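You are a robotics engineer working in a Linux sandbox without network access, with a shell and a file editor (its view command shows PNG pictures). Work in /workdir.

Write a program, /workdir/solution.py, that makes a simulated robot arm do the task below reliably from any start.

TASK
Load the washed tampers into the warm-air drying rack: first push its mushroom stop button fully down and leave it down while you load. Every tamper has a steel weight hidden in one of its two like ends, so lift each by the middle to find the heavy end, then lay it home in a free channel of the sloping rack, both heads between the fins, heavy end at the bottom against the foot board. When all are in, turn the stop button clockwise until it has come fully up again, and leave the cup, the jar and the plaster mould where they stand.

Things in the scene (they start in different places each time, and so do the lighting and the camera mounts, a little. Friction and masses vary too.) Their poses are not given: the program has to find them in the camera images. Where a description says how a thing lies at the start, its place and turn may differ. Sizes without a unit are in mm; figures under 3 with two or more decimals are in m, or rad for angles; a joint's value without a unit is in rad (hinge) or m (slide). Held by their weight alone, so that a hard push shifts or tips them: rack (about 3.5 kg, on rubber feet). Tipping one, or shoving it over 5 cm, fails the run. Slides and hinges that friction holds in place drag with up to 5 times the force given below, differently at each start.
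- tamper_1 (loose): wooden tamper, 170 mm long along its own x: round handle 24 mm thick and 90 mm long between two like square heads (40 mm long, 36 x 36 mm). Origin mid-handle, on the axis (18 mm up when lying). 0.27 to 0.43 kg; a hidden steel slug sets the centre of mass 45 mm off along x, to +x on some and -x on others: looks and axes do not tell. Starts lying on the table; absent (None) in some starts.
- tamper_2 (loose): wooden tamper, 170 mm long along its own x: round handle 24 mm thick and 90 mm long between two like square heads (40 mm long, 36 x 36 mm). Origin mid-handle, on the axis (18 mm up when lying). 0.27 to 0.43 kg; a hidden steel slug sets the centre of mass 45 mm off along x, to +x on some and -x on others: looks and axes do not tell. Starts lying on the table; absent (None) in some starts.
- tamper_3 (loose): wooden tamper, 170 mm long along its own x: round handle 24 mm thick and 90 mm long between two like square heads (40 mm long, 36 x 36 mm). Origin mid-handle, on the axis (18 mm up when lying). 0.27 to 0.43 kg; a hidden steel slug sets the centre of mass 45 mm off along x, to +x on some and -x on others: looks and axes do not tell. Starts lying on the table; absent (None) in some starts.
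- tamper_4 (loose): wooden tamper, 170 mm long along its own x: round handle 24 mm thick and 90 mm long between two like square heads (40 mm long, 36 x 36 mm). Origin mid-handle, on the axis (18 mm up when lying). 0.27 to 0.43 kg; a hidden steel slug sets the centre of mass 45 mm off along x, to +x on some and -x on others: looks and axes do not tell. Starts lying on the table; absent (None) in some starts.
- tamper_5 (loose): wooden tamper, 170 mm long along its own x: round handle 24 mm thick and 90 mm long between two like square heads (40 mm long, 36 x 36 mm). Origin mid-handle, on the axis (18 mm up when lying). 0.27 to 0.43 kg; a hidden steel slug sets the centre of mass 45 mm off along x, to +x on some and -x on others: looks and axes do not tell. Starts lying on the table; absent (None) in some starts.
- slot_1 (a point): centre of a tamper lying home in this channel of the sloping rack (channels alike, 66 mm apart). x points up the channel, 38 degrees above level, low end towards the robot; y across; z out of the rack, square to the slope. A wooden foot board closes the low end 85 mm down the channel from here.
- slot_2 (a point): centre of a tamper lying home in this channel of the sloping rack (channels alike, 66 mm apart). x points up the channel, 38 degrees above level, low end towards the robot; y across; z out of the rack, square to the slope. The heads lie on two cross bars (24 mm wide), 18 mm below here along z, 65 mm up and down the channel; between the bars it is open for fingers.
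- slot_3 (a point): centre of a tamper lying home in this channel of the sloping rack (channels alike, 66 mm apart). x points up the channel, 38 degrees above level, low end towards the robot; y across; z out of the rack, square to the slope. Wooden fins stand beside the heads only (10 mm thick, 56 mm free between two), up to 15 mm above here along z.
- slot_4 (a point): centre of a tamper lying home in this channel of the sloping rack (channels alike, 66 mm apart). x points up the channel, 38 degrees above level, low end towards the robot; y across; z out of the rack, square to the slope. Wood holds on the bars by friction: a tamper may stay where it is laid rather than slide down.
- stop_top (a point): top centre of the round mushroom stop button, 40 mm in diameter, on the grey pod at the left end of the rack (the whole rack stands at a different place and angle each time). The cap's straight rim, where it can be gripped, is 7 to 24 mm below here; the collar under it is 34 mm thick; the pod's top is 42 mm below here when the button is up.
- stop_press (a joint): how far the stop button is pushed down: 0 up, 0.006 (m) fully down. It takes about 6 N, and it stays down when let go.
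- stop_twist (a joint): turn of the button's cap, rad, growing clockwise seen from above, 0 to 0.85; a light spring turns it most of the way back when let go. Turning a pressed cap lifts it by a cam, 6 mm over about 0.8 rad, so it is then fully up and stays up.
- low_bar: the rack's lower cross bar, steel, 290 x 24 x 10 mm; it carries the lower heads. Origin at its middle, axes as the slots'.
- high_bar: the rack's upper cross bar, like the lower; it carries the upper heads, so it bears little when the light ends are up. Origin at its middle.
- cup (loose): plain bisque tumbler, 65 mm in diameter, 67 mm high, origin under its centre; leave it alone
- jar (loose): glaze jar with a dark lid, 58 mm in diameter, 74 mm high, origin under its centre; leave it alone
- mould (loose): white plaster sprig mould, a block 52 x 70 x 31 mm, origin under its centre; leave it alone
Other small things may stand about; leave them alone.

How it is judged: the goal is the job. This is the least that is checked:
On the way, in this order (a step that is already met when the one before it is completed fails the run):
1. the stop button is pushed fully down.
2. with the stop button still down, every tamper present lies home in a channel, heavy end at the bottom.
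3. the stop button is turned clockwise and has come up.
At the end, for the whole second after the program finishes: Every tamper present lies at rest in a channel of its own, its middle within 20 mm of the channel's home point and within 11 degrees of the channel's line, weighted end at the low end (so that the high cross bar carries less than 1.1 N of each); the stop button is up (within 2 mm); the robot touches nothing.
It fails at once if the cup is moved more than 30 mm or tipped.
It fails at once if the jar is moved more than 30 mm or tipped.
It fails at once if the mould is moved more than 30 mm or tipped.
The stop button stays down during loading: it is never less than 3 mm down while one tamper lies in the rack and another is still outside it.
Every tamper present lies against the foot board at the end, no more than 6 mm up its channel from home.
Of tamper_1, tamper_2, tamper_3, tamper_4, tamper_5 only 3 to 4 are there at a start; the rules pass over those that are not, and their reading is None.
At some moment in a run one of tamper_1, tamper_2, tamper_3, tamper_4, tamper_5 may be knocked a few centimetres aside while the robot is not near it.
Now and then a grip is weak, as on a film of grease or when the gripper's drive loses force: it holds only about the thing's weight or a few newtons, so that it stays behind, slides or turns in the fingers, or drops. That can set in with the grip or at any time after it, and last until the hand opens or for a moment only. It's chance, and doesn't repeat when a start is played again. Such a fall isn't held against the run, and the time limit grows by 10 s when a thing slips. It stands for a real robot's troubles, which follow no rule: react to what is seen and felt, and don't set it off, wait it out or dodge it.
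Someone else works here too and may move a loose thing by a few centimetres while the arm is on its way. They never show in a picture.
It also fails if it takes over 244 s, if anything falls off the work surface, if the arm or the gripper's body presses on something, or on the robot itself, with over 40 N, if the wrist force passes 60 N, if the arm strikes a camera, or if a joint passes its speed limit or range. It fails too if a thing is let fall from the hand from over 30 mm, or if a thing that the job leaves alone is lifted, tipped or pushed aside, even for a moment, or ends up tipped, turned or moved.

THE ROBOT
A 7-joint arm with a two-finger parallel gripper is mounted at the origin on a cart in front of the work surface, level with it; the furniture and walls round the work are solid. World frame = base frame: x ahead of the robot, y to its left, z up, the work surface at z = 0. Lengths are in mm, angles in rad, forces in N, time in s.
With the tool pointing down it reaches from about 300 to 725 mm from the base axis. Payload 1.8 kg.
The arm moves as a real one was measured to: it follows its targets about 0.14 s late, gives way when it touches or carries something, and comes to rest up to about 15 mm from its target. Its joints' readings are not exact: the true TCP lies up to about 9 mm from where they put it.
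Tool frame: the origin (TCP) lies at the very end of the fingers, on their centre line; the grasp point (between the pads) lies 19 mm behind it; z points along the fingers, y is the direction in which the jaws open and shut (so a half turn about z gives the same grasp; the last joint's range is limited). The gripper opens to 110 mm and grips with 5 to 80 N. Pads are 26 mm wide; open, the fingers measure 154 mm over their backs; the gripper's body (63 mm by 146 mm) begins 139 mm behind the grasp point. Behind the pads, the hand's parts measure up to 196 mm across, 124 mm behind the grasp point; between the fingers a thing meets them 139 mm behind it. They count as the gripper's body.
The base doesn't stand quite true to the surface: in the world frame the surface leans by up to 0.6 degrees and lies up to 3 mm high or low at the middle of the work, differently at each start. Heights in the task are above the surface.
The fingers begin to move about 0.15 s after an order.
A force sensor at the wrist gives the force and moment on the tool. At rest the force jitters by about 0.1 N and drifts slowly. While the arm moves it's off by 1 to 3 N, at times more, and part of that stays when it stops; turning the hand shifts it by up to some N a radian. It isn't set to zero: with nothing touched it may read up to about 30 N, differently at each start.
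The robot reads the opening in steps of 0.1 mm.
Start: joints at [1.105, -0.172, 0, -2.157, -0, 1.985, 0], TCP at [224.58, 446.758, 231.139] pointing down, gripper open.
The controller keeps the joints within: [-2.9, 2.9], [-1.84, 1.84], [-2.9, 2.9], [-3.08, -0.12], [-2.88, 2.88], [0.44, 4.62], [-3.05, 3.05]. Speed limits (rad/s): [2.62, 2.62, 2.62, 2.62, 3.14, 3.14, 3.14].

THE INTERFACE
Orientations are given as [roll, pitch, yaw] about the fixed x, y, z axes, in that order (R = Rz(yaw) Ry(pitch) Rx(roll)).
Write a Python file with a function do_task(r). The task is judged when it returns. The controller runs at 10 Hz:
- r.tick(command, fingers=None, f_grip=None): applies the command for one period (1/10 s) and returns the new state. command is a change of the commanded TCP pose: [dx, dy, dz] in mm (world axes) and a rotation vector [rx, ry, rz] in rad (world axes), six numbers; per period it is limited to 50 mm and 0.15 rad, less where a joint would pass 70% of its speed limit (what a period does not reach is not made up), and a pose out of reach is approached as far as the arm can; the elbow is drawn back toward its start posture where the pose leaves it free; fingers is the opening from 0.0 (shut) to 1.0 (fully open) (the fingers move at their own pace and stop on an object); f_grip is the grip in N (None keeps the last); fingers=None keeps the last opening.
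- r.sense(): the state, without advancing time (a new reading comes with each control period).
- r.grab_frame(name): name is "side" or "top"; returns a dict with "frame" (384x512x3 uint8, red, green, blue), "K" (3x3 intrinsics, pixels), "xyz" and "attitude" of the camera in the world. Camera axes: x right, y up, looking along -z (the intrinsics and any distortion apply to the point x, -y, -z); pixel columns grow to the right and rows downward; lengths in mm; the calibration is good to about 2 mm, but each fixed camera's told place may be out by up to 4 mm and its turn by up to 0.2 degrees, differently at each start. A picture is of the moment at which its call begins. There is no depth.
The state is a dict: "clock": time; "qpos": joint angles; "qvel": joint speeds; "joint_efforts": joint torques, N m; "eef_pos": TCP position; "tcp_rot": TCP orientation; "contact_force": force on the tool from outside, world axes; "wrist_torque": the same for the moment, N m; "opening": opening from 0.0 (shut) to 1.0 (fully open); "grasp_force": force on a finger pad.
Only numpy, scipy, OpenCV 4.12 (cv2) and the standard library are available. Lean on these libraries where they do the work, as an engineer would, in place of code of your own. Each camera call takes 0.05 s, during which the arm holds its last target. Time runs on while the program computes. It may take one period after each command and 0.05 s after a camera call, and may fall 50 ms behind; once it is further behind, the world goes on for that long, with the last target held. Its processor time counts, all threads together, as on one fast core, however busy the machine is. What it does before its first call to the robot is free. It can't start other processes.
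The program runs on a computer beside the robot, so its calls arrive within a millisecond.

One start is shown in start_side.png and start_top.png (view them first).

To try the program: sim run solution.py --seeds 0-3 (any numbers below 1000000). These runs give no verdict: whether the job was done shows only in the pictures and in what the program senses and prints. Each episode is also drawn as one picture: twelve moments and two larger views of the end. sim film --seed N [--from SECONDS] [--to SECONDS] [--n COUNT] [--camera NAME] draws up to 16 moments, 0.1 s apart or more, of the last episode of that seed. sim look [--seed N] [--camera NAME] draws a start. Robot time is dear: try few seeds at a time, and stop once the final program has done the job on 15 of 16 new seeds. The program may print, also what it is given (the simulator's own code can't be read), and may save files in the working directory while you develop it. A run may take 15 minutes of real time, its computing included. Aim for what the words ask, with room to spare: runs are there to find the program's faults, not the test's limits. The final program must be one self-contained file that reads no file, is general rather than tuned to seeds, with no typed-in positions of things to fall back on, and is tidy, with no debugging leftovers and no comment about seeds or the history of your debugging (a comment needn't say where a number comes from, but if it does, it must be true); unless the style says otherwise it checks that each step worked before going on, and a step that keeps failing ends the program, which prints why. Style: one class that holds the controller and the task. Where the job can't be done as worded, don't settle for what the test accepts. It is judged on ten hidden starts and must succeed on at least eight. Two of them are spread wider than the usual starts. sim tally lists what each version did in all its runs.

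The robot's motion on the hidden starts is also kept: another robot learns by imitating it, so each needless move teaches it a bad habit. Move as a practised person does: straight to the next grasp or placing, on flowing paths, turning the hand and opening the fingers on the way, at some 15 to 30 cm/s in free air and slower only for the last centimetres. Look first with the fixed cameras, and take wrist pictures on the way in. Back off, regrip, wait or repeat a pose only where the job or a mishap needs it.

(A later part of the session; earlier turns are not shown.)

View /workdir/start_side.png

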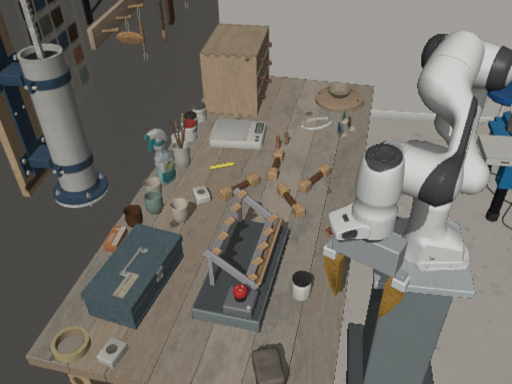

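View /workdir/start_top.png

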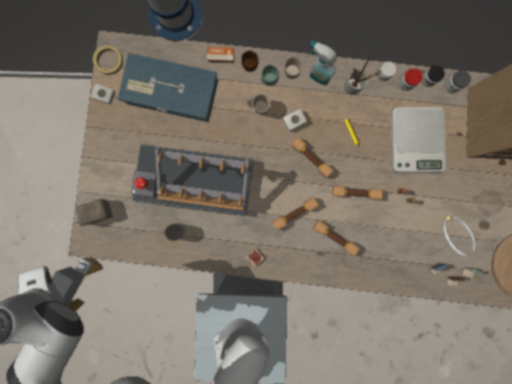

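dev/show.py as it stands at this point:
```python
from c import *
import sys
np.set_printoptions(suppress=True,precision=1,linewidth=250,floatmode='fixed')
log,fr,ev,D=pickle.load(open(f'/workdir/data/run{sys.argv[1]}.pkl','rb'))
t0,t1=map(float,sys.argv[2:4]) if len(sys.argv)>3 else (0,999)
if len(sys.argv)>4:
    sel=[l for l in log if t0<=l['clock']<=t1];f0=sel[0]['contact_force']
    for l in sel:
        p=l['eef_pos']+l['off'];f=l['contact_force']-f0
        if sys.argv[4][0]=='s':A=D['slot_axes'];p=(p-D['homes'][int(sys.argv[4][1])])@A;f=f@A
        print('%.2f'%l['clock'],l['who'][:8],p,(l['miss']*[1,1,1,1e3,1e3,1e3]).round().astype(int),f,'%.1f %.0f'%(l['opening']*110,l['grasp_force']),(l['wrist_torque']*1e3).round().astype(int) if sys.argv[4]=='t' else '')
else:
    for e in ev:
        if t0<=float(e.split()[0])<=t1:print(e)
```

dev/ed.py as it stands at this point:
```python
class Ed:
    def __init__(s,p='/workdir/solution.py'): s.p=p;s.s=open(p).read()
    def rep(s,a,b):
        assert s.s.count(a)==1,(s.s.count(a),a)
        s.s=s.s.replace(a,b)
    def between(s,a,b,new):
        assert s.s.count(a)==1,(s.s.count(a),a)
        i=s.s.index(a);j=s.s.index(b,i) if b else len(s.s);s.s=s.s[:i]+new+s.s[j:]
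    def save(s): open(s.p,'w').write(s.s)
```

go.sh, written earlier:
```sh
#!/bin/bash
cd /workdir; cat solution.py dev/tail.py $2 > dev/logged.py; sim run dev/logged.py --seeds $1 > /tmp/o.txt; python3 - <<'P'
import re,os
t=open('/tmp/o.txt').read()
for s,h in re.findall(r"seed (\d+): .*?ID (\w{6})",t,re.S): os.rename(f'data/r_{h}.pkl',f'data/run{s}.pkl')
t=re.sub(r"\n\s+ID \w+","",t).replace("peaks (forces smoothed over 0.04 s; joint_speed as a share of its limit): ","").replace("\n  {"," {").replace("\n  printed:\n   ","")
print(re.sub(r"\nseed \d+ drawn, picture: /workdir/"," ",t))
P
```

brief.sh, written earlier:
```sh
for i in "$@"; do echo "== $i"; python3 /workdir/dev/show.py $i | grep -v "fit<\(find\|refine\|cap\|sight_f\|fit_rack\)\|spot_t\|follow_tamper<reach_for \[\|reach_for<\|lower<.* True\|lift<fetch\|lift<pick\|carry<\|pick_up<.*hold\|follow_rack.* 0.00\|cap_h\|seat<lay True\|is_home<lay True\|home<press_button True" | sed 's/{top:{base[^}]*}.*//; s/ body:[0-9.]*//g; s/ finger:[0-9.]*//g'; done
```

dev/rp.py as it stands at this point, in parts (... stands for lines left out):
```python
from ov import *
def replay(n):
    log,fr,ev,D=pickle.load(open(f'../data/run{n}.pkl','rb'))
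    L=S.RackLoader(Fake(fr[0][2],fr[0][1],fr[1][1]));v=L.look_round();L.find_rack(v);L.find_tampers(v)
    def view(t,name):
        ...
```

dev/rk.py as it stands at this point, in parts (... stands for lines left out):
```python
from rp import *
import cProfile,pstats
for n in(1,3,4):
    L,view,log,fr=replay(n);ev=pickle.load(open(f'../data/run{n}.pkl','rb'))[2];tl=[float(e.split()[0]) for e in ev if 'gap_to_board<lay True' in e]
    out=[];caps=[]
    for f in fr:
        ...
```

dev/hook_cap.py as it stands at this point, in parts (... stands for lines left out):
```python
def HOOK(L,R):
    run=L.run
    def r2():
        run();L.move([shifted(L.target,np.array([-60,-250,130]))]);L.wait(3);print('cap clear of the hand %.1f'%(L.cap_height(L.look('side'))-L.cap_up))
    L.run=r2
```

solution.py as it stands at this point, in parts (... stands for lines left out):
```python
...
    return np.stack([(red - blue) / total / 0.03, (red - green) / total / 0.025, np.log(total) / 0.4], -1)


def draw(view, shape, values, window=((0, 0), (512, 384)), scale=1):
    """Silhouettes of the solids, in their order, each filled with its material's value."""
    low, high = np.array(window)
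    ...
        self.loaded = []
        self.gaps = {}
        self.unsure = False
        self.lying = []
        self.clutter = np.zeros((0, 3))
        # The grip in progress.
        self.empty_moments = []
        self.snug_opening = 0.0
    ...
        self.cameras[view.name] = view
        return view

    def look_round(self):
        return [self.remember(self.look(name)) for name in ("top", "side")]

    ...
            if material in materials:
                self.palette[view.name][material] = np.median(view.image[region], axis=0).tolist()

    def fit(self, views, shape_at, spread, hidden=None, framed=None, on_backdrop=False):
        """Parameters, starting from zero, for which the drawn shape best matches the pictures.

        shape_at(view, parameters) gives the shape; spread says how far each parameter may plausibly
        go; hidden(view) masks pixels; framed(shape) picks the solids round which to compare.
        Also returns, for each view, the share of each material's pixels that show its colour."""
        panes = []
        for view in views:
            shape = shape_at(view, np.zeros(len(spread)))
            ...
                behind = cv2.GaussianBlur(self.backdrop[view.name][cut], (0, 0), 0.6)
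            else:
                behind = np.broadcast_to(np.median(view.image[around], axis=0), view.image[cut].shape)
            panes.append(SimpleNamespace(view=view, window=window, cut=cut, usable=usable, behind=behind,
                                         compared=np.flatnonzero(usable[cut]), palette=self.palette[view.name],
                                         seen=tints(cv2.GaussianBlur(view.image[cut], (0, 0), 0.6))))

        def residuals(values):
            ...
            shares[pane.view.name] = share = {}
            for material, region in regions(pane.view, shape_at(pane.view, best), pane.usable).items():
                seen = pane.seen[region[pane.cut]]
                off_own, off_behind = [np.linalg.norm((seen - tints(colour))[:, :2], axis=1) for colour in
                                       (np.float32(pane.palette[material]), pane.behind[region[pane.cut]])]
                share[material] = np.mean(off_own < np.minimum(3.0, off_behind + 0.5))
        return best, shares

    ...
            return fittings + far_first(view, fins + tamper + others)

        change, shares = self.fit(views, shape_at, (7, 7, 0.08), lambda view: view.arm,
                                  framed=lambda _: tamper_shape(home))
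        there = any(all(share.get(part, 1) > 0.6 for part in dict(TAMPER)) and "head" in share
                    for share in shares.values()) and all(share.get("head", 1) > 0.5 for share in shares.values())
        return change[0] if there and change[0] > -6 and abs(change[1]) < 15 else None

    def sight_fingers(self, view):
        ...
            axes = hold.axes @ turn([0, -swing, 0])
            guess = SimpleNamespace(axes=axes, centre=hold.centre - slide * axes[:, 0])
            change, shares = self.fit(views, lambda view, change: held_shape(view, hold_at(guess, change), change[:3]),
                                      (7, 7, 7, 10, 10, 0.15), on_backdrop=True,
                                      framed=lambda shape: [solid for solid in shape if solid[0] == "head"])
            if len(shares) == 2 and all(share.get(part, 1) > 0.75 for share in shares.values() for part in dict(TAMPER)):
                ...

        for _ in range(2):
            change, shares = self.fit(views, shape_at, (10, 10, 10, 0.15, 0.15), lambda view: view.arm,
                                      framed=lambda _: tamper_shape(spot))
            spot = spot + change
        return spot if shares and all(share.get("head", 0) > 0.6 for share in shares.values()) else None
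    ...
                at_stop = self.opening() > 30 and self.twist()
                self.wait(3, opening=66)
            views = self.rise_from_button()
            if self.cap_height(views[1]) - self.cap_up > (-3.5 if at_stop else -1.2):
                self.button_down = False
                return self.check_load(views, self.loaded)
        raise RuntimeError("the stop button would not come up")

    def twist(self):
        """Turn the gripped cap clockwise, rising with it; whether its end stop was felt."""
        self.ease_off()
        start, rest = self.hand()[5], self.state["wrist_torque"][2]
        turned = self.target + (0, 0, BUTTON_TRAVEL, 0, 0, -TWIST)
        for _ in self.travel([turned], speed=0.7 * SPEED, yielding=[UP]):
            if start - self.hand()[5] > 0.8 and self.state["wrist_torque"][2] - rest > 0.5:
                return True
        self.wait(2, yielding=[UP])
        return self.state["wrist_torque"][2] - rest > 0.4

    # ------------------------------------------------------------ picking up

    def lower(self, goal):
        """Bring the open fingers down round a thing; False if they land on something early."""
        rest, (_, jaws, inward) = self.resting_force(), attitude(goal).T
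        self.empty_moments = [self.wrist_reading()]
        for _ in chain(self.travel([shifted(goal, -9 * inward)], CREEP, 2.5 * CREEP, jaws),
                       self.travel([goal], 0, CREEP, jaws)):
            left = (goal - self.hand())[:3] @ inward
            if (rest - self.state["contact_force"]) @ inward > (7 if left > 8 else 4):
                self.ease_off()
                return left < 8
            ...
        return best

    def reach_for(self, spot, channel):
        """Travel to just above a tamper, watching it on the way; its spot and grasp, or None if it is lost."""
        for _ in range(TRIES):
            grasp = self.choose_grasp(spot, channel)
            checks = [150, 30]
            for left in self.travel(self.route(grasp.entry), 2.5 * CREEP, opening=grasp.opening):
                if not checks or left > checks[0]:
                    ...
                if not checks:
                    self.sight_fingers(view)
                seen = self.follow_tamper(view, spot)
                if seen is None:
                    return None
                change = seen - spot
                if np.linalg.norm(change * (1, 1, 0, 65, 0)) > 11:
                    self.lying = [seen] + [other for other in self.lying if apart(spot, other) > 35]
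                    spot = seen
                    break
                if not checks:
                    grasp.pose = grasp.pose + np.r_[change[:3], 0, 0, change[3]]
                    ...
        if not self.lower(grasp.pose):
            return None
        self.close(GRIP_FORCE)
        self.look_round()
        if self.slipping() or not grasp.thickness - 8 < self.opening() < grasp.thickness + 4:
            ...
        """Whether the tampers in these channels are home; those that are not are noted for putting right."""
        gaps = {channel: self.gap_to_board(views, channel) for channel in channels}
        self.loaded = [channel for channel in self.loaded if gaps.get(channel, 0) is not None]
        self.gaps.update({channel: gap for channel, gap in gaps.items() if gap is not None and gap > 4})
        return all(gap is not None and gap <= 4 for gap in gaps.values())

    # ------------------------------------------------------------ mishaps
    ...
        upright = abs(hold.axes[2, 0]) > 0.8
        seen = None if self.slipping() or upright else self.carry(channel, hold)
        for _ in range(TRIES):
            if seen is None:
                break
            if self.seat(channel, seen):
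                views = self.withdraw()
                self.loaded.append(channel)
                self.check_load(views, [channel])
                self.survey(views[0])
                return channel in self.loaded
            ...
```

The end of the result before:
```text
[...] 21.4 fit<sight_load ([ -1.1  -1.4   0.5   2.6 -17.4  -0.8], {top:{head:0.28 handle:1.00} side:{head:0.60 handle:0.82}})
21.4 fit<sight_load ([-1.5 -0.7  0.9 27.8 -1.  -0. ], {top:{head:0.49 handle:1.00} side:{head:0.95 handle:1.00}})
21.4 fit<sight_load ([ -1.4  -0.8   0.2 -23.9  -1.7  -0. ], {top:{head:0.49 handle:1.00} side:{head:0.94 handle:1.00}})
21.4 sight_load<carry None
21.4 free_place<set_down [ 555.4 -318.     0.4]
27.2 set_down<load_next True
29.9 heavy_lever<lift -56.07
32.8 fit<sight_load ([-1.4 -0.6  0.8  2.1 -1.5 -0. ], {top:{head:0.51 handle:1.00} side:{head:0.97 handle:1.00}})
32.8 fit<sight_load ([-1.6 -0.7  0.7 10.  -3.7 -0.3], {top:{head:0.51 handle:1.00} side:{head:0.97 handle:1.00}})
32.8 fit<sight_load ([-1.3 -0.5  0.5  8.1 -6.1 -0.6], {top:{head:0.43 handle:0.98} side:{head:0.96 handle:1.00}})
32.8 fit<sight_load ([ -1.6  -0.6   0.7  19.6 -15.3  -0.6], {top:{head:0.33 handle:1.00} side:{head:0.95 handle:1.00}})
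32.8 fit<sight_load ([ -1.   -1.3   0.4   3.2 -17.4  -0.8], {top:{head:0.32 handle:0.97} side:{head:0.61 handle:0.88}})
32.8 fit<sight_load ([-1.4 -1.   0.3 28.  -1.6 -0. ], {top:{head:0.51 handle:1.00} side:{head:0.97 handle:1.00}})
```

```bash
cd /workdir/dev; export OMP_NUM_THREADS=1 OPENBLAS_NUM_THREADS=1; python3 show.py 7 | sed -n '/^1[5-7]\./p' | cut -c1-220; cat > d2.py <<'E'
from rp import *
L,view,log,fr=replay(7)
print(np.array(L.lying))
rows=[]
for t in(17.0,17.9,23.6):
    v=view(t,'side');s=min(L.lying,key=lambda s:S.apart(s,v.hand));s2=L.refine_tamper([v],s)[0]
    sh=S.far_first(v,S.tamper_shape(s2));us=~L.out_of_sight(v,L.neighbours(s))
    T=S.tints(cv2.GaussianBlur(v.image,(0,0),.6))
    for m,r in S.regions(v,sh,us).items():print(t,m,r.sum(),np.percentile(T[r],[10,50,90],axis=0).T.tolist().__repr__()[:0],np.percentile(T[r],[10,50,90],axis=0).T.ravel())
    ar=S.silhouette(v,sh,5)&~S.silhouette(v,sh,2)&us;print('  around',np.median(T[ar],0))
    rows.append(overlay(v,sh,8,14))
sheet([rows])
E
python3 d2.py
```

```text
17.3 fit<refine_tamper ([ 0.5  1.1 -0. ], {side:{head:0.99 handle:0.37}})
17.3 spot_tampers<follow_tamper ([ 576.  -408.    14.8    2.1    0. ], [ 292.  -328.    14.8    0.1    0. ])
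17.3 fit<refine_tamper ([12.6  5.8 -0. ], {side:{head:0.99 handle:0.37}})
17.3 follow_tamper<reach_for [ 304.6 -322.2   14.8    0.1    0. ]
17.9 fit<sight_fingers ([ 0.2 -0.9], {side:{finger:1.00 body:0.91}})
17.9 correct_hand<sight_fingers d=[ 0.2 -0.9] off=[-2.7 -2.4 -5.5]
17.9 fit<refine_tamper ([0.3 1.1 0. ], {side:{head:0.99 handle:0.00}})
17.9 spot_tampers<follow_tamper ([ 576.  -404.    14.8    2.1    0. ])
17.9 follow_tamper<reach_for None
17.9 reach_for<fetch None
[[ 569.25 -391.22   14.77    2.04    0.  ]
 [ 304.12 -322.97   14.77    0.06    0.  ]
 [ 664.34 -161.37   14.77    1.19    0.  ]]
17.0 head 252  [ 3.24  3.84  4.33  1.61  1.99  2.15 14.13 14.61 15.81]
17.0 handle 93  [ 3.11  4.57  5.38  2.09  3.37  4.08 13.51 13.95 14.45]
  around [ 1.39  0.69 15.53]
17.9 head 254  [ 3.21  3.86  4.38  1.73  2.07  2.28 14.11 14.4  15.39]
17.9 handle 93  [ 2.64  3.01  4.55  1.74  2.06  3.33 13.4  13.49 13.94]
  around [ 1.45  0.72 15.46]
23.6 head 253  [ 3.25  3.86  4.38  1.72  2.07  2.26 14.11 14.38 15.39]
23.6 handle 95  [ 2.67  3.05  4.49  1.71  2.1   3.35 13.4  13.5  13.94]
  around [ 1.45  0.72 15.45]
```

```bash
cd /workdir/dev; export OMP_NUM_THREADS=1 OPENBLAS_NUM_THREADS=1; cp ../solution.py v7.py; python3 - <<'E'
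from ed import Ed
e=Ed()
e.rep('''def draw(view, shape''','''def off_colour(seen, palette, material):
    """How far tints are from a material's hue, allowing for glare on the heads and the varnished handles."""
    own, wood = tints(np.float32([palette[material], palette["wood"]]))[:, :2]
    hues = {"head": [own, wood], "handle": [0.55 * own, 0.8 * own, own, 1.25 * own]}.get(material, [own])
    return np.min([np.linalg.norm(seen[..., :2] - hue, axis=-1) for hue in hues], axis=0)


def draw(view, shape''')
e.rep('''framed=None, on_backdrop=False):''','''framed=None, on_backdrop=False, sloping=False):''')
e.rep('''round which to compare.
''','''round which to compare.
        Sloping heads are out of the lamp's glare, so they take the hue of the rack's wood.
''')
e.rep('''            panes.append(SimpleNamespace(view=view''','''            palette = dict(self.palette[view.name])
            if sloping:
                palette["head"] = np.minimum(np.multiply(palette["wood"], sum(palette["head"]) / sum(palette["wood"])), 255)
            panes.append(SimpleNamespace(view=view''')
e.rep("palette=self.palette[view.name],\n","palette=palette,\n")
e.rep('''                off_own, off_behind = [np.linalg.norm((seen - tints(colour))[:, :2], axis=1) for colour in
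                                       (np.float32(pane.palette[material]), pane.behind[region[pane.cut]])]
''','''                off_own = off_colour(seen, self.palette[pane.view.name], material)
                off_behind = np.linalg.norm((seen - tints(pane.behind[region[pane.cut]]))[:, :2], axis=1)
''')
e.rep('''framed=lambda _: tamper_shape(home))''','''framed=lambda _: tamper_shape(home), sloping=True)''')
e.rep('''(7, 7, 7, 10, 10, 0.15), on_backdrop=True,''','''(7, 7, 7, 10, 10, 0.15), on_backdrop=True, sloping=True,''')
e.rep('''framed=lambda _: tamper_shape(spot))''','''framed=lambda _: tamper_shape(spot), sloping=True)''')
e.save()
E
cat > d3.py <<'E'
from rp import *
import sys,importlib
def F(sh):return ' '.join(k[0]+':'+'/'.join('%.2f'%v.get(p,-1) for p in('head','handle')) for k,v in sh.items())
for n in (1,3,4,5,6,7,8,9,10):
    L,view,log,fr=replay(n);_,_,ev,D=pickle.load(open(f'../data/run{n}.pkl','rb'))
    fit=L.fit;last=[]
    def f(*a,**k):
        if not SL:k.pop('sloping',0)
        o=fit(*a,**k);last.append(o);return o
    L.fit=f;L.correct_hand=lambda *a:None
    ts=[float(e.split()[0]) for e in ev if 'sight_load<carry' in e][:2]
    SL=1
    for t in ts:
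        for fm in fr:
            if fm[2]['clock']<t-1 and fm[3]=='look_round':L.remember(view(fm[2]['clock'],fm[0]))
        vs=[view(t,c) for c in('top','side')]
        o=[]
        for SL in(0,1):
            last.clear();h=S.SimpleNamespace(axes=S.attitude(vs[1].hand).T@L.slot_axes,centre=np.array([0,0,-17.]))
            L.sight_load(vs,h);o.append('%s %s'%(last[0][0][:5].round(1),F(last[0][1])))
        print(n,t,' | '.join(o))
    ts=[float(e.split()[0]) for e in ev if 'gap_to_board<' in e]
    if n in(6,7,8):ts=ts[:1]
    for t in sorted(set(ts))[-2:]:
        vs=[view(t,c) for c in('top','side')];L.loaded=list(range(L.count if n not in(6,7,8) else 1))
        for ch in L.loaded:
            o=[]
            for SL in(0,1):
                last.clear();L.gap_to_board(vs,ch);o.append('%s %s'%(last[0][0][:2].round(1),F(last[0][1])))
            print('   gap',t,ch,' | '.join(o))
    L.loaded=[]
E
python3 d3.py
```

```text
1 10.3 [-1.4 -0.5 -0.3 -4.2  2.5] t:0.95/1.00 s:0.97/1.00 | [-1.4 -0.5 -0.3 -3.9  2.3] t:0.95/1.00 s:0.98/1.00
1 20.6 [-1.   1.2  1.4 -2.4  1.9] t:0.95/1.00 s:0.95/1.00 | [-1.   1.2  1.4 -2.3  2. ] t:0.94/1.00 s:0.95/1.00
3 11.9 [-1.8 -1.2  0.6 -0.5  1. ] t:0.93/1.00 s:1.00/1.00 | [-1.8 -1.1  0.6 -0.3  1.1] t:0.93/1.00 s:1.00/1.00
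3 22.2 [-0.8  0.2 -0.2 -3.8  0.7] t:0.97/1.00 s:1.00/1.00 | [-0.8  0.2 -0.1 -3.5  0.8] t:0.97/1.00 s:0.99/1.00
4 10.3 [-1.7 -1.2  0.7  2.6  0.7] t:0.93/1.00 s:1.00/1.00 | [-1.7 -1.3  0.2  1.8  0. ] t:0.93/1.00 s:0.99/1.00
4 21.1 [-0.5 -0.9  1.  -1.8  2. ] t:0.92/1.00 s:1.00/1.00 | [-0.5 -0.9  0.9 -1.2  1.5] t:0.92/1.00 s:1.00/1.00
5 17.0 [-2.2 -1.5  0.4  0.5  2. ] t:0.96/1.00 s:0.96/1.00 | [-2.2 -1.5  0.4 -0.1  2. ] t:0.95/1.00 s:0.96/1.00
5 27.2 [-1.5  0.7  1.   0.4  3.2] t:0.98/1.00 s:0.91/1.00 | [-1.7  0.5  1.7  0.1  4.6] t:0.98/-1.00 s:0.92/1.00
   gap 54.8 0 [-2.   1.3] t:0.90/1.00 s:0.99/1.00 | [-2.6  1.4] t:0.89/1.00 s:0.99/1.00
   gap 54.8 1 [-2.6  0.3] t:0.94/1.00 | [-3.   0.3] t:0.94/1.00
   gap 54.8 2 [-3.1  3.1] t:0.92/0.96 s:1.00/1.00 | [-3.2  3.3] t:0.93/0.96 s:1.00/1.00
   gap 54.8 3 [-3.4 -4.9] t:0.97/1.00 s:-1.00/1.00 | [-4.2 -4.6] t:0.97/0.99 s:-1.00/1.00
   gap 57.6 0 [-2.7  2. ] t:0.89/1.00 s:0.99/-1.00 | [-3.4  2. ] t:0.90/1.00 s:0.99/-1.00
   gap 57.6 1 [-2.9  0.3] t:0.95/1.00 | [-3.   0.4] t:0.95/1.00
   gap 57.6 2 [-3.3  2.9] t:0.93/0.97 s:1.00/-1.00 | [-3.7  3.1] t:0.94/0.96 s:1.00/-1.00
   gap 57.6 3 [-3.3 -5.1] t:0.98/0.99 s:1.00/-1.00 | [-3.8 -5.1] t:0.99/0.99 s:1.00/-1.00
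6 9.8 [-2.1 -0.1  0.7  4.3  4.8] t:0.93/1.00 s:0.97/1.00 | [-1.9 -0.5 -0.2  2.6  4.3] t:0.95/1.00 s:0.98/1.00
6 21.4 [-1.4 -0.7  0.2  3.8  1.3] t:1.00/1.00 s:0.99/1.00 | [-1.5 -0.8  0.3  3.5  1.2] t:1.00/1.00 s:1.00/1.00
7 10.9 [-2.3 -1.1  0.4  0.6 -0.1] t:0.91/1.00 s:0.98/1.00 | [-2.3 -1.1  0.1  0.9 -0.5] t:0.92/1.00 s:0.98/1.00
   gap 14.4 0 [-1.   1.1] t:0.99/-1.00 s:0.99/1.00 | [-2.2  0.9] t:0.98/-1.00 s:1.00/1.00
8 10.4 [-0.7 -2.7 -1.3 -0.7  0.6] t:0.98/1.00 s:0.98/1.00 | [-0.7 -2.6 -1.7 -0.5  0.6] t:0.97/1.00 s:0.98/1.00
8 22.7 [-0.5 -2.1 -1.6  1.6  2.4] t:0.96/1.00 s:0.97/1.00 | [ 0.  -2.5 -2.1  0.4  3. ] t:0.96/1.00 s:1.00/1.00
9 11.7 [-1.9 -3.  -0.3 -3.2  1.8] t:0.90/1.00 s:0.99/1.00 | [-2.  -3.   0.2 -2.6  2.2] t:0.89/1.00 s:0.99/1.00
9 22.3 [-1.9  0.7  1.9 -2.1  0.2] t:0.97/1.00 s:0.99/1.00 | [-2.   0.9  2.5 -2.4  1.2] t:0.98/1.00 s:0.99/1.00
   gap 38.2 0 [0.5 2.6] t:0.92/0.97 s:0.97/1.00 | [-0.3  2.6] t:0.93/0.97 s:0.98/1.00
   gap 38.2 1 [-0.7 -2.9] t:0.95/0.98 s:0.98/-1.00 | [-1.1 -2.9] t:0.95/0.98 s:0.98/-1.00
   gap 38.2 2 [-1.1  6.7] t:0.98/1.00 s:0.97/-1.00 | [-1.1  6.8] t:0.98/1.00 s:0.97/-1.00
   gap 40.9 0 [-1.2  2.4] t:0.93/0.97 s:0.98/-1.00 | [-1.5  2.5] t:0.93/0.97 s:0.98/-1.00
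   gap 40.9 1 [-1.1 -2.8] t:0.95/0.99 s:1.00/-1.00 | [-1.4 -2.8] t:0.95/0.99 s:1.00/-1.00
   gap 40.9 2 [-0.1  9.8] t:0.98/1.00 | [0.3 9.8] t:0.98/1.00
10 11.2 [-2.3 -1.2  0.   1.4  3.1] t:0.92/1.00 s:0.98/1.00 | [-2.5 -1.2  0.1  0.8  3.8] t:0.92/1.00 s:0.98/1.00
10 23.0 [-0.2 -0.5  1.4  1.4  0.8] t:0.99/1.00 s:0.99/1.00 | [-0.2 -0.5  1.4  2.5  1. ] t:0.99/1.00 s:0.99/1.00
   gap 39.1 0 [-2.4  2.4] t:0.95/0.97 s:1.00/1.00 | [-2.7  2.5] t:0.95/1.00 s:1.00/1.00
   gap 39.1 1 [-2.7  2.7] t:0.96/1.00 | [-2.   2.6] t:0.95/0.99
   gap 39.1 2 [-3.  3.] t:0.97/1.00 s:1.00/1.00 | [-2.5  2.9] t:0.97/1.00 s:1.00/1.00
   gap 41.9 0 [-3.9  3.1] t:0.93/1.00 s:1.00/-1.00 | [-2.3  3.2] t:0.99/1.00 s:1.00/-1.00
   gap 41.9 1 [-3.2  2.8] t:0.97/1.00 s:1.00/-1.00 | [-2.   2.6] t:0.95/1.00 s:1.00/-1.00
   gap 41.9 2 [-3.1  2.9] t:0.97/1.00 s:1.00/-1.00 | [-2.7  2.9] t:0.97/1.00 s:1.00/-1.00
```

```bash
cd /workdir/dev; export OMP_NUM_THREADS=1 OPENBLAS_NUM_THREADS=1; python3 - <<'E'
import pickle,numpy as np
np.set_printoptions(suppress=True,precision=2,linewidth=200)
for n in(5,9,10):
    log,fr,ev,D=pickle.load(open(f'../data/run{n}.pkl','rb'))
    k=[i for i,l in enumerate(log) if l['who']=='twist'];a=log[k[0]-7]
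    print(n,[e for e in ev if 'cap_h' in e])
    for l in log[k[0]-2:k[-1]+6]:print('  ',l['who'][:8],'z %.1f tz %.1f yaw %.2f Fz %.1f Mz %.2f op %.1f'%(l['eef_pos'][2]-log[k[0]-1]['eef_pos'][2],l['target'][2]-log[k[0]]['target'][2],l['tcp_rot'][2]-a['tcp_rot'][2],(l['contact_force']-a['contact_force'])[2],(l['wrist_torque']-a['wrist_torque'])[2],l['opening']*110))
E
```

```text
5 ['0.0 cap_height<run -15.27', '57.6 cap_height<release_button -18.04', '59.6 cap_height<r2 -16.32']
   close z 0.0 tz -3.2 yaw 0.01 Fz -0.7 Mz -0.00 op 56.9
   close z 0.0 tz -3.2 yaw 0.01 Fz 2.8 Mz 0.00 op 35.8
   twist z 0.0 tz 0.0 yaw 0.00 Fz 1.2 Mz -0.00 op 35.8
   twist z 0.0 tz 0.2 yaw -0.00 Fz 0.2 Mz 0.01 op 35.8
   twist z 0.0 tz 0.5 yaw -0.04 Fz 1.2 Mz 0.02 op 35.8
   twist z 0.1 tz 0.9 yaw -0.10 Fz 1.8 Mz 0.06 op 35.8
   twist z 0.1 tz 1.4 yaw -0.18 Fz 1.2 Mz 0.15 op 35.8
   twist z 0.2 tz 2.0 yaw -0.27 Fz 0.1 Mz 0.29 op 35.8
   twist z 0.5 tz 2.5 yaw -0.36 Fz 1.7 Mz 0.32 op 35.8
   twist z 0.8 tz 3.1 yaw -0.45 Fz 4.2 Mz 0.34 op 35.8
   twist z 1.9 tz 3.6 yaw -0.55 Fz 1.7 Mz 0.29 op 35.8
   twist z 2.5 tz 4.2 yaw -0.64 Fz 0.9 Mz 0.41 op 35.8
   twist z 3.2 tz 4.7 yaw -0.74 Fz 0.5 Mz 0.31 op 35.8
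   twist z 3.8 tz 5.3 yaw -0.83 Fz 1.1 Mz 0.32 op 35.8
   twist z 4.3 tz 5.7 yaw -0.89 Fz 0.3 Mz 0.75 op 35.8
   release_ z 4.4 tz 5.9 yaw -0.93 Fz 1.7 Mz 0.99 op 35.8
   release_ z 4.5 tz 5.9 yaw -0.96 Fz -1.0 Mz 0.08 op 44.9
   release_ z 5.4 tz 5.9 yaw -0.99 Fz -0.2 Mz 0.07 op 63.2
   look_on_ z 6.8 tz 5.9 yaw -1.00 Fz -0.2 Mz 0.07 op 65.7
   look_on_ z 9.5 tz 11.1 yaw -1.00 Fz -1.1 Mz 0.06 op 65.9
9 ['0.0 cap_height<run -14.53', '40.9 cap_height<release_button -16.52', '42.8 cap_height<r2 -16.28']
   close z -0.3 tz 0.2 yaw -0.00 Fz 0.2 Mz 0.01 op 56.9
   close z 0.0 tz 0.2 yaw -0.00 Fz -1.2 Mz -0.01 op 37.1
   twist z -0.0 tz 0.0 yaw -0.00 Fz 0.1 Mz -0.00 op 37.1
   twist z -0.0 tz 0.2 yaw -0.01 Fz -0.1 Mz 0.01 op 37.1
   twist z 0.0 tz 0.5 yaw -0.04 Fz 0.1 Mz 0.02 op 37.1
   twist z 0.0 tz 0.9 yaw -0.11 Fz -0.4 Mz 0.04 op 37.1
   twist z 0.1 tz 1.4 yaw -0.19 Fz 0.5 Mz 0.12 op 37.1
   twist z 0.2 tz 2.0 yaw -0.28 Fz 0.7 Mz 0.18 op 37.1
   twist z 0.5 tz 2.5 yaw -0.37 Fz 1.7 Mz 0.31 op 37.1
   twist z 1.4 tz 3.1 yaw -0.46 Fz -1.7 Mz 0.24 op 37.1
   twist z 2.0 tz 3.6 yaw -0.56 Fz 2.0 Mz 0.21 op 37.1
   twist z 2.8 tz 4.2 yaw -0.65 Fz -0.4 Mz 0.28 op 37.1
   twist z 3.4 tz 4.7 yaw -0.75 Fz -1.7 Mz 0.29 op 37.1
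   twist z 4.1 tz 5.3 yaw -0.84 Fz -0.9 Mz 0.27 op 37.1
   twist z 4.5 tz 5.7 yaw -0.90 Fz -0.3 Mz 0.68 op 37.1
   release_ z 4.6 tz 5.9 yaw -0.94 Fz -0.5 Mz 0.81 op 37.1
   release_ z 4.8 tz 5.9 yaw -0.97 Fz 0.1 Mz 0.02 op 46.1
   release_ z 5.6 tz 5.9 yaw -1.00 Fz 0.1 Mz 0.02 op 63.4
   look_on_ z 6.7 tz 5.9 yaw -1.01 Fz -0.1 Mz 0.03 op 65.7
   look_on_ z 9.2 tz 11.1 yaw -1.01 Fz 0.1 Mz 0.03 op 65.9
10 ['0.0 cap_height<run -14.69', '41.9 cap_height<release_button -15.79', '43.8 cap_height<r2 -15.62']
   close z 0.1 tz -2.1 yaw -0.00 Fz -0.4 Mz -0.01 op 56.9
   close z 0.0 tz -2.1 yaw 0.00 Fz 4.1 Mz -0.00 op 37.0
   twist z 0.1 tz 0.0 yaw -0.00 Fz 2.1 Mz 0.01 op 37.0
   twist z 0.1 tz 0.2 yaw -0.01 Fz 1.6 Mz 0.00 op 37.0
   twist z 0.1 tz 0.5 yaw -0.04 Fz 0.7 Mz -0.00 op 37.0
   twist z 0.1 tz 0.9 yaw -0.10 Fz 0.9 Mz 0.03 op 37.0
   twist z 0.1 tz 1.4 yaw -0.18 Fz 1.1 Mz 0.07 op 37.0
   twist z 0.2 tz 2.0 yaw -0.26 Fz 1.3 Mz 0.21 op 37.0
   twist z 0.5 tz 2.5 yaw -0.36 Fz 1.9 Mz 0.24 op 37.0
   twist z 1.1 tz 3.1 yaw -0.45 Fz 1.6 Mz 0.14 op 37.0
   twist z 1.9 tz 3.6 yaw -0.55 Fz 2.0 Mz 0.18 op 37.0
   twist z 2.4 tz 4.2 yaw -0.64 Fz 2.6 Mz 0.13 op 37.0
   twist z 3.2 tz 4.7 yaw -0.74 Fz 1.7 Mz 0.15 op 37.0
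   twist z 3.8 tz 5.3 yaw -0.82 Fz 2.3 Mz 0.09 op 37.0
   twist z 4.3 tz 5.7 yaw -0.89 Fz 2.5 Mz 0.42 op 37.0
   twist z 4.5 tz 5.9 yaw -0.94 Fz 2.1 Mz 0.66 op 37.0
   release_ z 4.6 tz 6.0 yaw -0.96 Fz 1.2 Mz 0.63 op 37.0
   release_ z 4.6 tz 6.0 yaw -0.98 Fz -0.8 Mz -0.16 op 46.0
   release_ z 4.8 tz 6.0 yaw -1.01 Fz -0.4 Mz -0.18 op 63.4
   look_on_ z 5.4 tz 6.0 yaw -1.01 Fz -0.8 Mz -0.19 op 65.7
   look_on_ z 7.8 tz 11.2 yaw -1.01 Fz -0.5 Mz -0.17 op 65.9
```

```bash
cd /workdir/dev; export OMP_NUM_THREADS=1 OPENBLAS_NUM_THREADS=1; python3 - <<'E'
from ed import Ed
e=Ed()
e.rep('''framed=None, on_backdrop=False, sloping=False):''','''framed=None, on_backdrop=False):''')
e.rep('''        Sloping heads are out of the lamp's glare, so they take the hue of the rack's wood.
''','')
e.between('''            palette = dict(self.palette[view.name])''','''            panes.append(''','')
e.rep("palette=palette,\n","palette=self.palette[view.name],\n")
e.rep("off_colour(seen, self.palette[pane.view.name], material)","off_colour(seen, pane.palette, material)")
e.s=e.s.replace(", sloping=True","")
e.rep("change[0] > -6 and","change[0] > -9 and")
e.rep("gap is not None and gap > 4}","gap is not None and gap > 2.5}")
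e.rep("gap <= 4 for","gap <= 2.5 for")
e.save()
import pickle,numpy as np
for n in range(1,11):
    log,fr,ev,D=pickle.load(open(f'../data/run{n}.pkl','rb'))
    k=[i for i,l in enumerate(log) if l['who']=='push_home'];a=log[k[0]-5]
    print(n,' '.join('%.1f:%.0f'%(l['eef_pos'][2]-log[k[0]-1]['eef_pos'][2],(l['contact_force']-a['contact_force'])[2]) for l in log[k[0]-2:k[-1]+2]))
E
cat > hook_tw.py <<'E'
def HOOK(L,R):
    def tw():
        a=L.state;z0=L.hand()[2];f0=L.resting_force()
        o=RackLoader.twist(L)
        def p(t):print(t,'z %.2f F %.1f M %.2f |'%(L.hand()[2]-z0,(L.state['contact_force']-f0)[2],L.state['wrist_torque'][2]-a['wrist_torque'][2]),end=' ')
        p('stop')
        for i in range(3):L.wait(1,yielding=[UP]);p('')
        for i in range(16):
            L.step(shifted(L.target,1.5*UP),yielding=[UP]);p('')
            if (L.state['contact_force']-f0)[2]<-11:break
        L.ease_off()
        return o
    L.twist=tw
    def r2():
        v=L.look_round();L.find_rack(v);L.cap_up=L.cap_height(v[1]);L.find_tampers(v);L.press_button();L.rise_from_button();L.release_button()
        L.move([shifted(L.target,np.array([-60,-250,130]))]);L.wait(3);print('cap clear of the hand %.1f'%(L.cap_height(L.look('side'))-L.cap_up))
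    L.run=r2
E
./go.sh 9 dev/hook_tw.py
```

```text
1 3.2:1 0.0:6 -0.0:8 -0.3:11 -0.9:12 -3.0:12 -6.4:12 -7.1:21 -6.8:16
2 5.0:0 0.0:7 0.5:3 -0.2:9 -0.4:9 -2.2:10 -5.7:10 -6.3:15 -5.9:11
3 1.9:0 0.0:7 -0.1:8 -0.3:11 -1.2:12 -4.0:12 -7.3:23 -7.1:20 -7.3:23 -7.5:26 -7.1:20
4 2.0:1 0.0:6 -0.2:8 -1.6:8 -4.9:8 -5.9:12 -6.3:18 -5.7:10
5 0.3:2 0.0:4 -0.6:10 -0.8:11 -1.7:13 -4.6:12 -7.4:20 -7.4:20 -7.6:22 -7.8:25 -7.3:18
6 2.7:-0 0.0:9 0.1:8 -0.2:11 -0.9:13 -3.6:12 -7.1:23 -6.9:20 -7.2:23 -7.4:27 -7.0:20
7 0.7:1 0.0:6 -0.5:11 -0.6:12 -1.9:12 -5.1:12 -7.3:20 -7.4:21 -7.6:23 -7.8:27 -7.4:21
8 1.1:2 0.0:6 -0.9:6 -3.7:6 -6.5:20 -6.3:18 -6.4:20 -6.7:23 -6.6:22
9 0.6:2 0.0:7 0.0:7 -0.3:10 -0.9:11 -3.3:11 -6.7:15 -6.9:18 -7.2:21 -6.9:17
10 1.9:0 0.0:7 -0.2:9 -0.3:10 -1.3:12 -4.2:11 -7.1:22 -7.0:20 -7.2:22 -7.4:25 -7.0:19
seed 9: ran (14.02 s, 0.28 s of it while the program computed) {'wrist_N': 19.53, 'joint_speed': 0.3} stop z 3.81 F 3.6 M 0.66 |  z 4.02 F 1.8 M 0.80 |  z 4.16 F 1.4 M 0.80 |  z 4.29 F 1.2 M 0.82 |  z 4.41 F 0.6 M 0.87 |  z 4.47 F 0.5 M 0.89 |  z 4.54 F 0.0 M 0.89 |  z 4.61 F -0.7 M 0.89 |  z 4.66 F -0.2 M 0.85 |  z 4.80 F -3.3 M 0.87 |  z 4.91 F -4.0 M 0.86 |  z 4.92 F -4.8 M 0.88 |  z 5.11 F -6.5 M 0.75 |  z 5.16 F -6.5 M 0.78 |  z 5.25 F -7.1 M 0.76 |  z 5.34 F -8.1 M 0.76 |  z 5.67 F -9.0 M 0.69 |  z 5.84 F -9.4 M 0.68 |  z 5.94 F -10.1 M 0.67 |  z 6.06 F -10.7 M 0.66 | cap clear of the hand -0.3
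    DONE pics/film_38_9.png
1 run
```

```bash
cd /workdir/dev; export OMP_NUM_THREADS=1 OPENBLAS_NUM_THREADS=1; python3 - <<'E'
from ed import Ed
e=Ed()
e.between('''    def twist(self):''','''    # ------------------------------------------------------------ picking up''','''    def twist(self):
        """Turn the gripped cap clockwise, rising with it; whether its end stop was felt.

        The cam gives a little under the button's friction, so the turn ends with a light pull."""
        self.ease_off()
        start, last_yaw = self.hand(), self.target[5] - TWIST
        torque, force = self.state["wrist_torque"][2], self.resting_force()[2]
        at_stop = False
        for period in range(1, 20):
            turned, risen = start[5] - self.hand()[5], self.hand()[2] - start[2]
            at_stop = at_stop or (turned > 0.8 and self.state["wrist_torque"][2] - torque > 0.4)
            drawn = risen > BUTTON_TRAVEL or force - self.state["contact_force"][2] > 6
            if at_stop and drawn:
                break
            spin = 0 if at_stop else min(0.03 * period, 0.1, self.target[5] - last_yaw)
            rise = 0 if drawn else 7 * spin if turned < 0.45 else 4
            self.step(self.target + (0, 0, rise, 0, 0, -spin), yielding=[UP])
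        self.ease_off()
        return at_stop

''')
e.rep("(-3.5 if at_stop else -1.2)","(-3 if at_stop else -1.2)")
# do not repeat a failure of sight
e.rep('''                if seen is None:
                    return None
                change = seen - spot
''','''                if seen is None:
                    if all(apart(spot, other) > 8 for other in self.missed):
                        self.missed.append(spot)
                        return None
                    seen = spot
                change = seen - spot
''')
e.rep('''its spot and grasp, or None if it is lost."""
''','''its spot and grasp, or None if it is lost.

        A tamper that was missed on the way before, and then found in the same place, is taken to be there."""
''')
e.rep('''        self.lying = []
''','''        self.lying = []
        self.missed = []
''')
e.save()
E
cat > hook_tw.py <<'E'
def HOOK(L,R):
    def r2():
        v=L.look_round();L.find_rack(v);L.cap_up=L.cap_height(v[1]);L.find_tampers(v);L.press_button();L.rise_from_button();L.release_button()
        L.move([shifted(L.target,np.array([-60,-250,130]))]);L.wait(3);print('cap clear of the hand %.1f'%(L.cap_height(L.look('side'))-L.cap_up))
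    L.run=r2
E
./go.sh 6-8 dev/hook_cap.py; bash brief.sh 6 7 8 | cut -c1-170 | head -70
cat > tw.py <<'E'
import pickle,numpy as np,sys
for n in sys.argv[1:]:
    log,fr,ev,D=pickle.load(open(f'../data/run{n}.pkl','rb'))
    k=[i for i,l in enumerate(log) if l['who']=='twist'];a=log[k[0]-7]
    print(n,[e for e in ev if 'cap_h' in e])
    print(' '.join('%.2f:z%.1f,F%.0f,M%.1f'%(l['tcp_rot'][2]-a['tcp_rot'][2],l['eef_pos'][2]-log[k[0]-1]['eef_pos'][2],(l['contact_force']-a['contact_force'])[2],(l['wrist_torque']-a['wrist_torque'])[2]) for l in log[k[0]+4:k[-1]+5]))
E
python3 tw.py 6 7 8
```

```text
seed 6: ran (41.93 s, 0.28 s of it while the program computed) {'wrist_N': 26.71, 'joint_speed': 0.54}; upsets: ['tamper_1 knocked at 17.7 s'] cap clear of the hand -1.0
    DONE
seed 7: ran (44.93 s, 0.38 s of it while the program computed) {'wrist_N': 25.9, 'joint_speed': 0.44}; upsets: ['tamper_4 knocked at 27.1 s'] cap clear of the hand -0.7
    DONE
seed 8: ran (62.57 s, 0.52 s of it while the program computed) {'wrist_N': 24.58, 'joint_speed': 0.52}; upsets: ['tamper_1 was moved 16 mm at 5.6 s', 'tamper_5 knocked at 14.0 s'] cap clear of the hand -0.3
    DONE pics/film_41_6.png pics/film_41_7.png pics/film_41_8.png
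3 run

== 6
7.5 heavy_lever<lift -52.84
9.8 fit<sight_load ([-1.8 -0.9 -0.8  6.1 -2.  -0. ], {top:{head:0.97 handle:1.00} side:{head:0.98 handle:1.00}})
17.6 heavy_lever<lift 39.22
20.1 fit<sight_load ([-0.8  0.5  0.6  0.2 -1.4  0. ], {top:{head:0.98 handle:1.00} side:{head:1.00 handle:1.00}})
27.7 heavy_lever<lift 52.59
30.5 fit<sight_load ([-0.1 -0.3  0.2  1.9 -1.6  0. ], {top:{head:1.00 handle:1.00} side:{head:0.99 handle:1.00}})
37.6 twist<release_button True
== 7
8.2 heavy_lever<lift 40.65
10.9 fit<sight_load ([-2.3 -1.2  0.5  1.6 -2.2  0. ], {top:{head:0.93 handle:1.00} side:{head:0.99 handle:1.00}})
19.5 heavy_lever<lift 51.50
22.7 fit<sight_load ([-0.9 -1.4 -0.2  2.3  3.1  0. ], {top:{head:0.97 handle:1.00} side:{head:0.98 handle:1.00}})
30.5 heavy_lever<lift 49.41
33.1 fit<sight_load ([-0.6 -0.3 -0.4 -0.2 -0.6  0. ], {top:{head:0.95 handle:1.00} side:{head:0.98 handle:1.00}})
40.5 twist<release_button True
== 8
7.6 heavy_lever<lift 56.81
10.4 fit<sight_load ([-0.8 -2.7 -1.2  0.6  1.4  0. ], {top:{head:0.98 handle:1.00} side:{head:0.98 handle:1.00}})
18.1 heavy_lever<lift 37.33
20.9 fit<sight_load ([-1.2 -0.7  0.1  1.5  3.   0. ], {top:{head:0.96 handle:0.99} side:{head:0.95 handle:1.00}})
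28.6 heavy_lever<lift 46.44
32.6 heavy_lever<lift -49.93
32.6 regrip<fetch hold[  3.6  -0.  -12.5] pitch -11.6
35.1 fit<sight_load ([-0.3  1.2  0.5 -4.5  1.1  0. ], {top:{head:0.97 handle:1.00} side:{head:0.99 handle:1.00}})
42.9 heavy_lever<lift 43.14
47.1 heavy_lever<lift -37.30
47.1 regrip<fetch hold[  1.6   0.  -14.2] pitch -11.3
50.4 fit<sight_load ([-0.2  0.   0.3 -2.3  1.2  0. ], {top:{head:0.99 handle:1.00} side:{head:0.98 handle:1.00}})
58.1 twist<release_button True
6 ['0.0 cap_height<run -15.91', '38.7 cap_height<release_button -17.86', '40.6 cap_height<r2 -16.86']
-0.21:z0.1,F6,M0.1 -0.31:z0.2,F5,M0.3 -0.41:z0.9,F3,M0.1 -0.52:z1.6,F5,M0.2 -0.62:z2.1,F10,M0.2 -0.72:z3.2,F2,M0.2 -0.83:z4.0,F-1,M0.1 -0.91:z4.8,F-3,M0.5 -0.95:z5.3,F-4,M0.6 -0.97:z5.8,F-6,M0.6 -0.99:z5.9,F-4,M0.6 -1.00:z5.6,F1,M-0.2 -1.02:z6.1,F1,M-0.2 -1.03:z6.1,F2,M-0.2
7 ['0.0 cap_height<run -15.61', '41.6 cap_height<release_button -18.09', '43.6 cap_height<r2 -16.30']
-0.21:z0.1,F-2,M0.2 -0.31:z0.2,F1,M0.2 -0.41:z1.0,F-2,M0.3 -0.51:z1.8,F-1,M0.2 -0.62:z2.6,F-3,M0.2 -0.72:z3.6,F-3,M0.2 -0.83:z4.5,F-6,M0.1 -0.91:z5.5,F-8,M0.7 -0.95:z5.6,F-3,M0.8 -0.99:z5.5,F-1,M-0.1 -1.02:z5.5,F-1,M-0.1 -1.03:z5.6,F-1,M-0.0
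8 ['0.0 cap_height<run -15.95', '59.2 cap_height<release_button -17.24', '61.2 cap_height<r2 -16.25']
-0.25:z0.1,F3,M0.1 -0.34:z0.5,F2,M0.2 -0.44:z1.3,F3,M0.2 -0.54:z2.1,F2,M0.2 -0.65:z2.9,F1,M0.2 -0.75:z3.8,F1,M0.2 -0.85:z4.8,F1,M0.1 -0.93:z5.6,F-3,M0.7 -0.97:z5.9,F-4,M0.8 -0.99:z6.3,F-6,M0.8 -1.01:z6.4,F-3,M0.9 -1.03:z6.0,F-1,M0.0 -1.05:z5.4,F-0,M0.0 -1.05:z4.5,F-0,M0.0
```

View /workdir/pics/film_41_8.png

```bash
cd /workdir/dev; export OMP_NUM_THREADS=1 OPENBLAS_NUM_THREADS=1; python3 st.py 6 7 8
```

View /tmp/b.png

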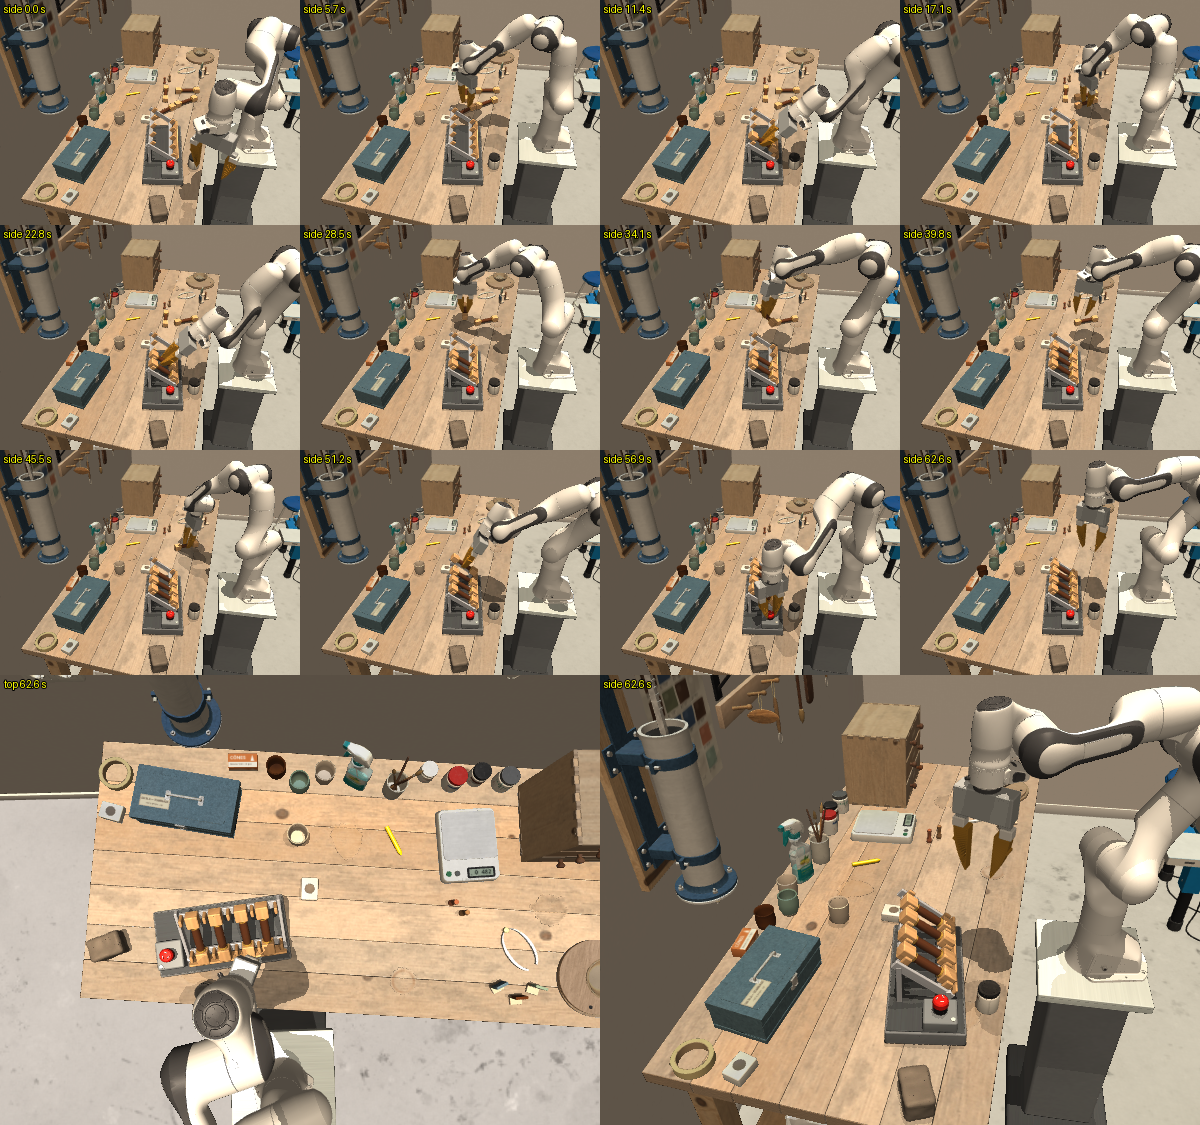

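```text
6 stalls
   lateral miss at fin tops [-0.5, -0.5, -1.5] max miss [20.5 15.2 32.3] minq4 -2.90 maxq7 2.49
7 stalls (41.6, 'r2', 0.08)
   lateral miss at fin tops [0.7, -2.0, 0.9] max miss [16.0 16.2 33.3] minq4 -2.86 maxq7 2.82
8 stalls (56.3, 'close', 0.09) (59.2, 'r2', 0.15)
   lateral miss at fin tops [0.9, 0.8, -1.9, -2.2] max miss [12.7 14.9 26.0] minq4 -3.04 maxq7 3.02
```

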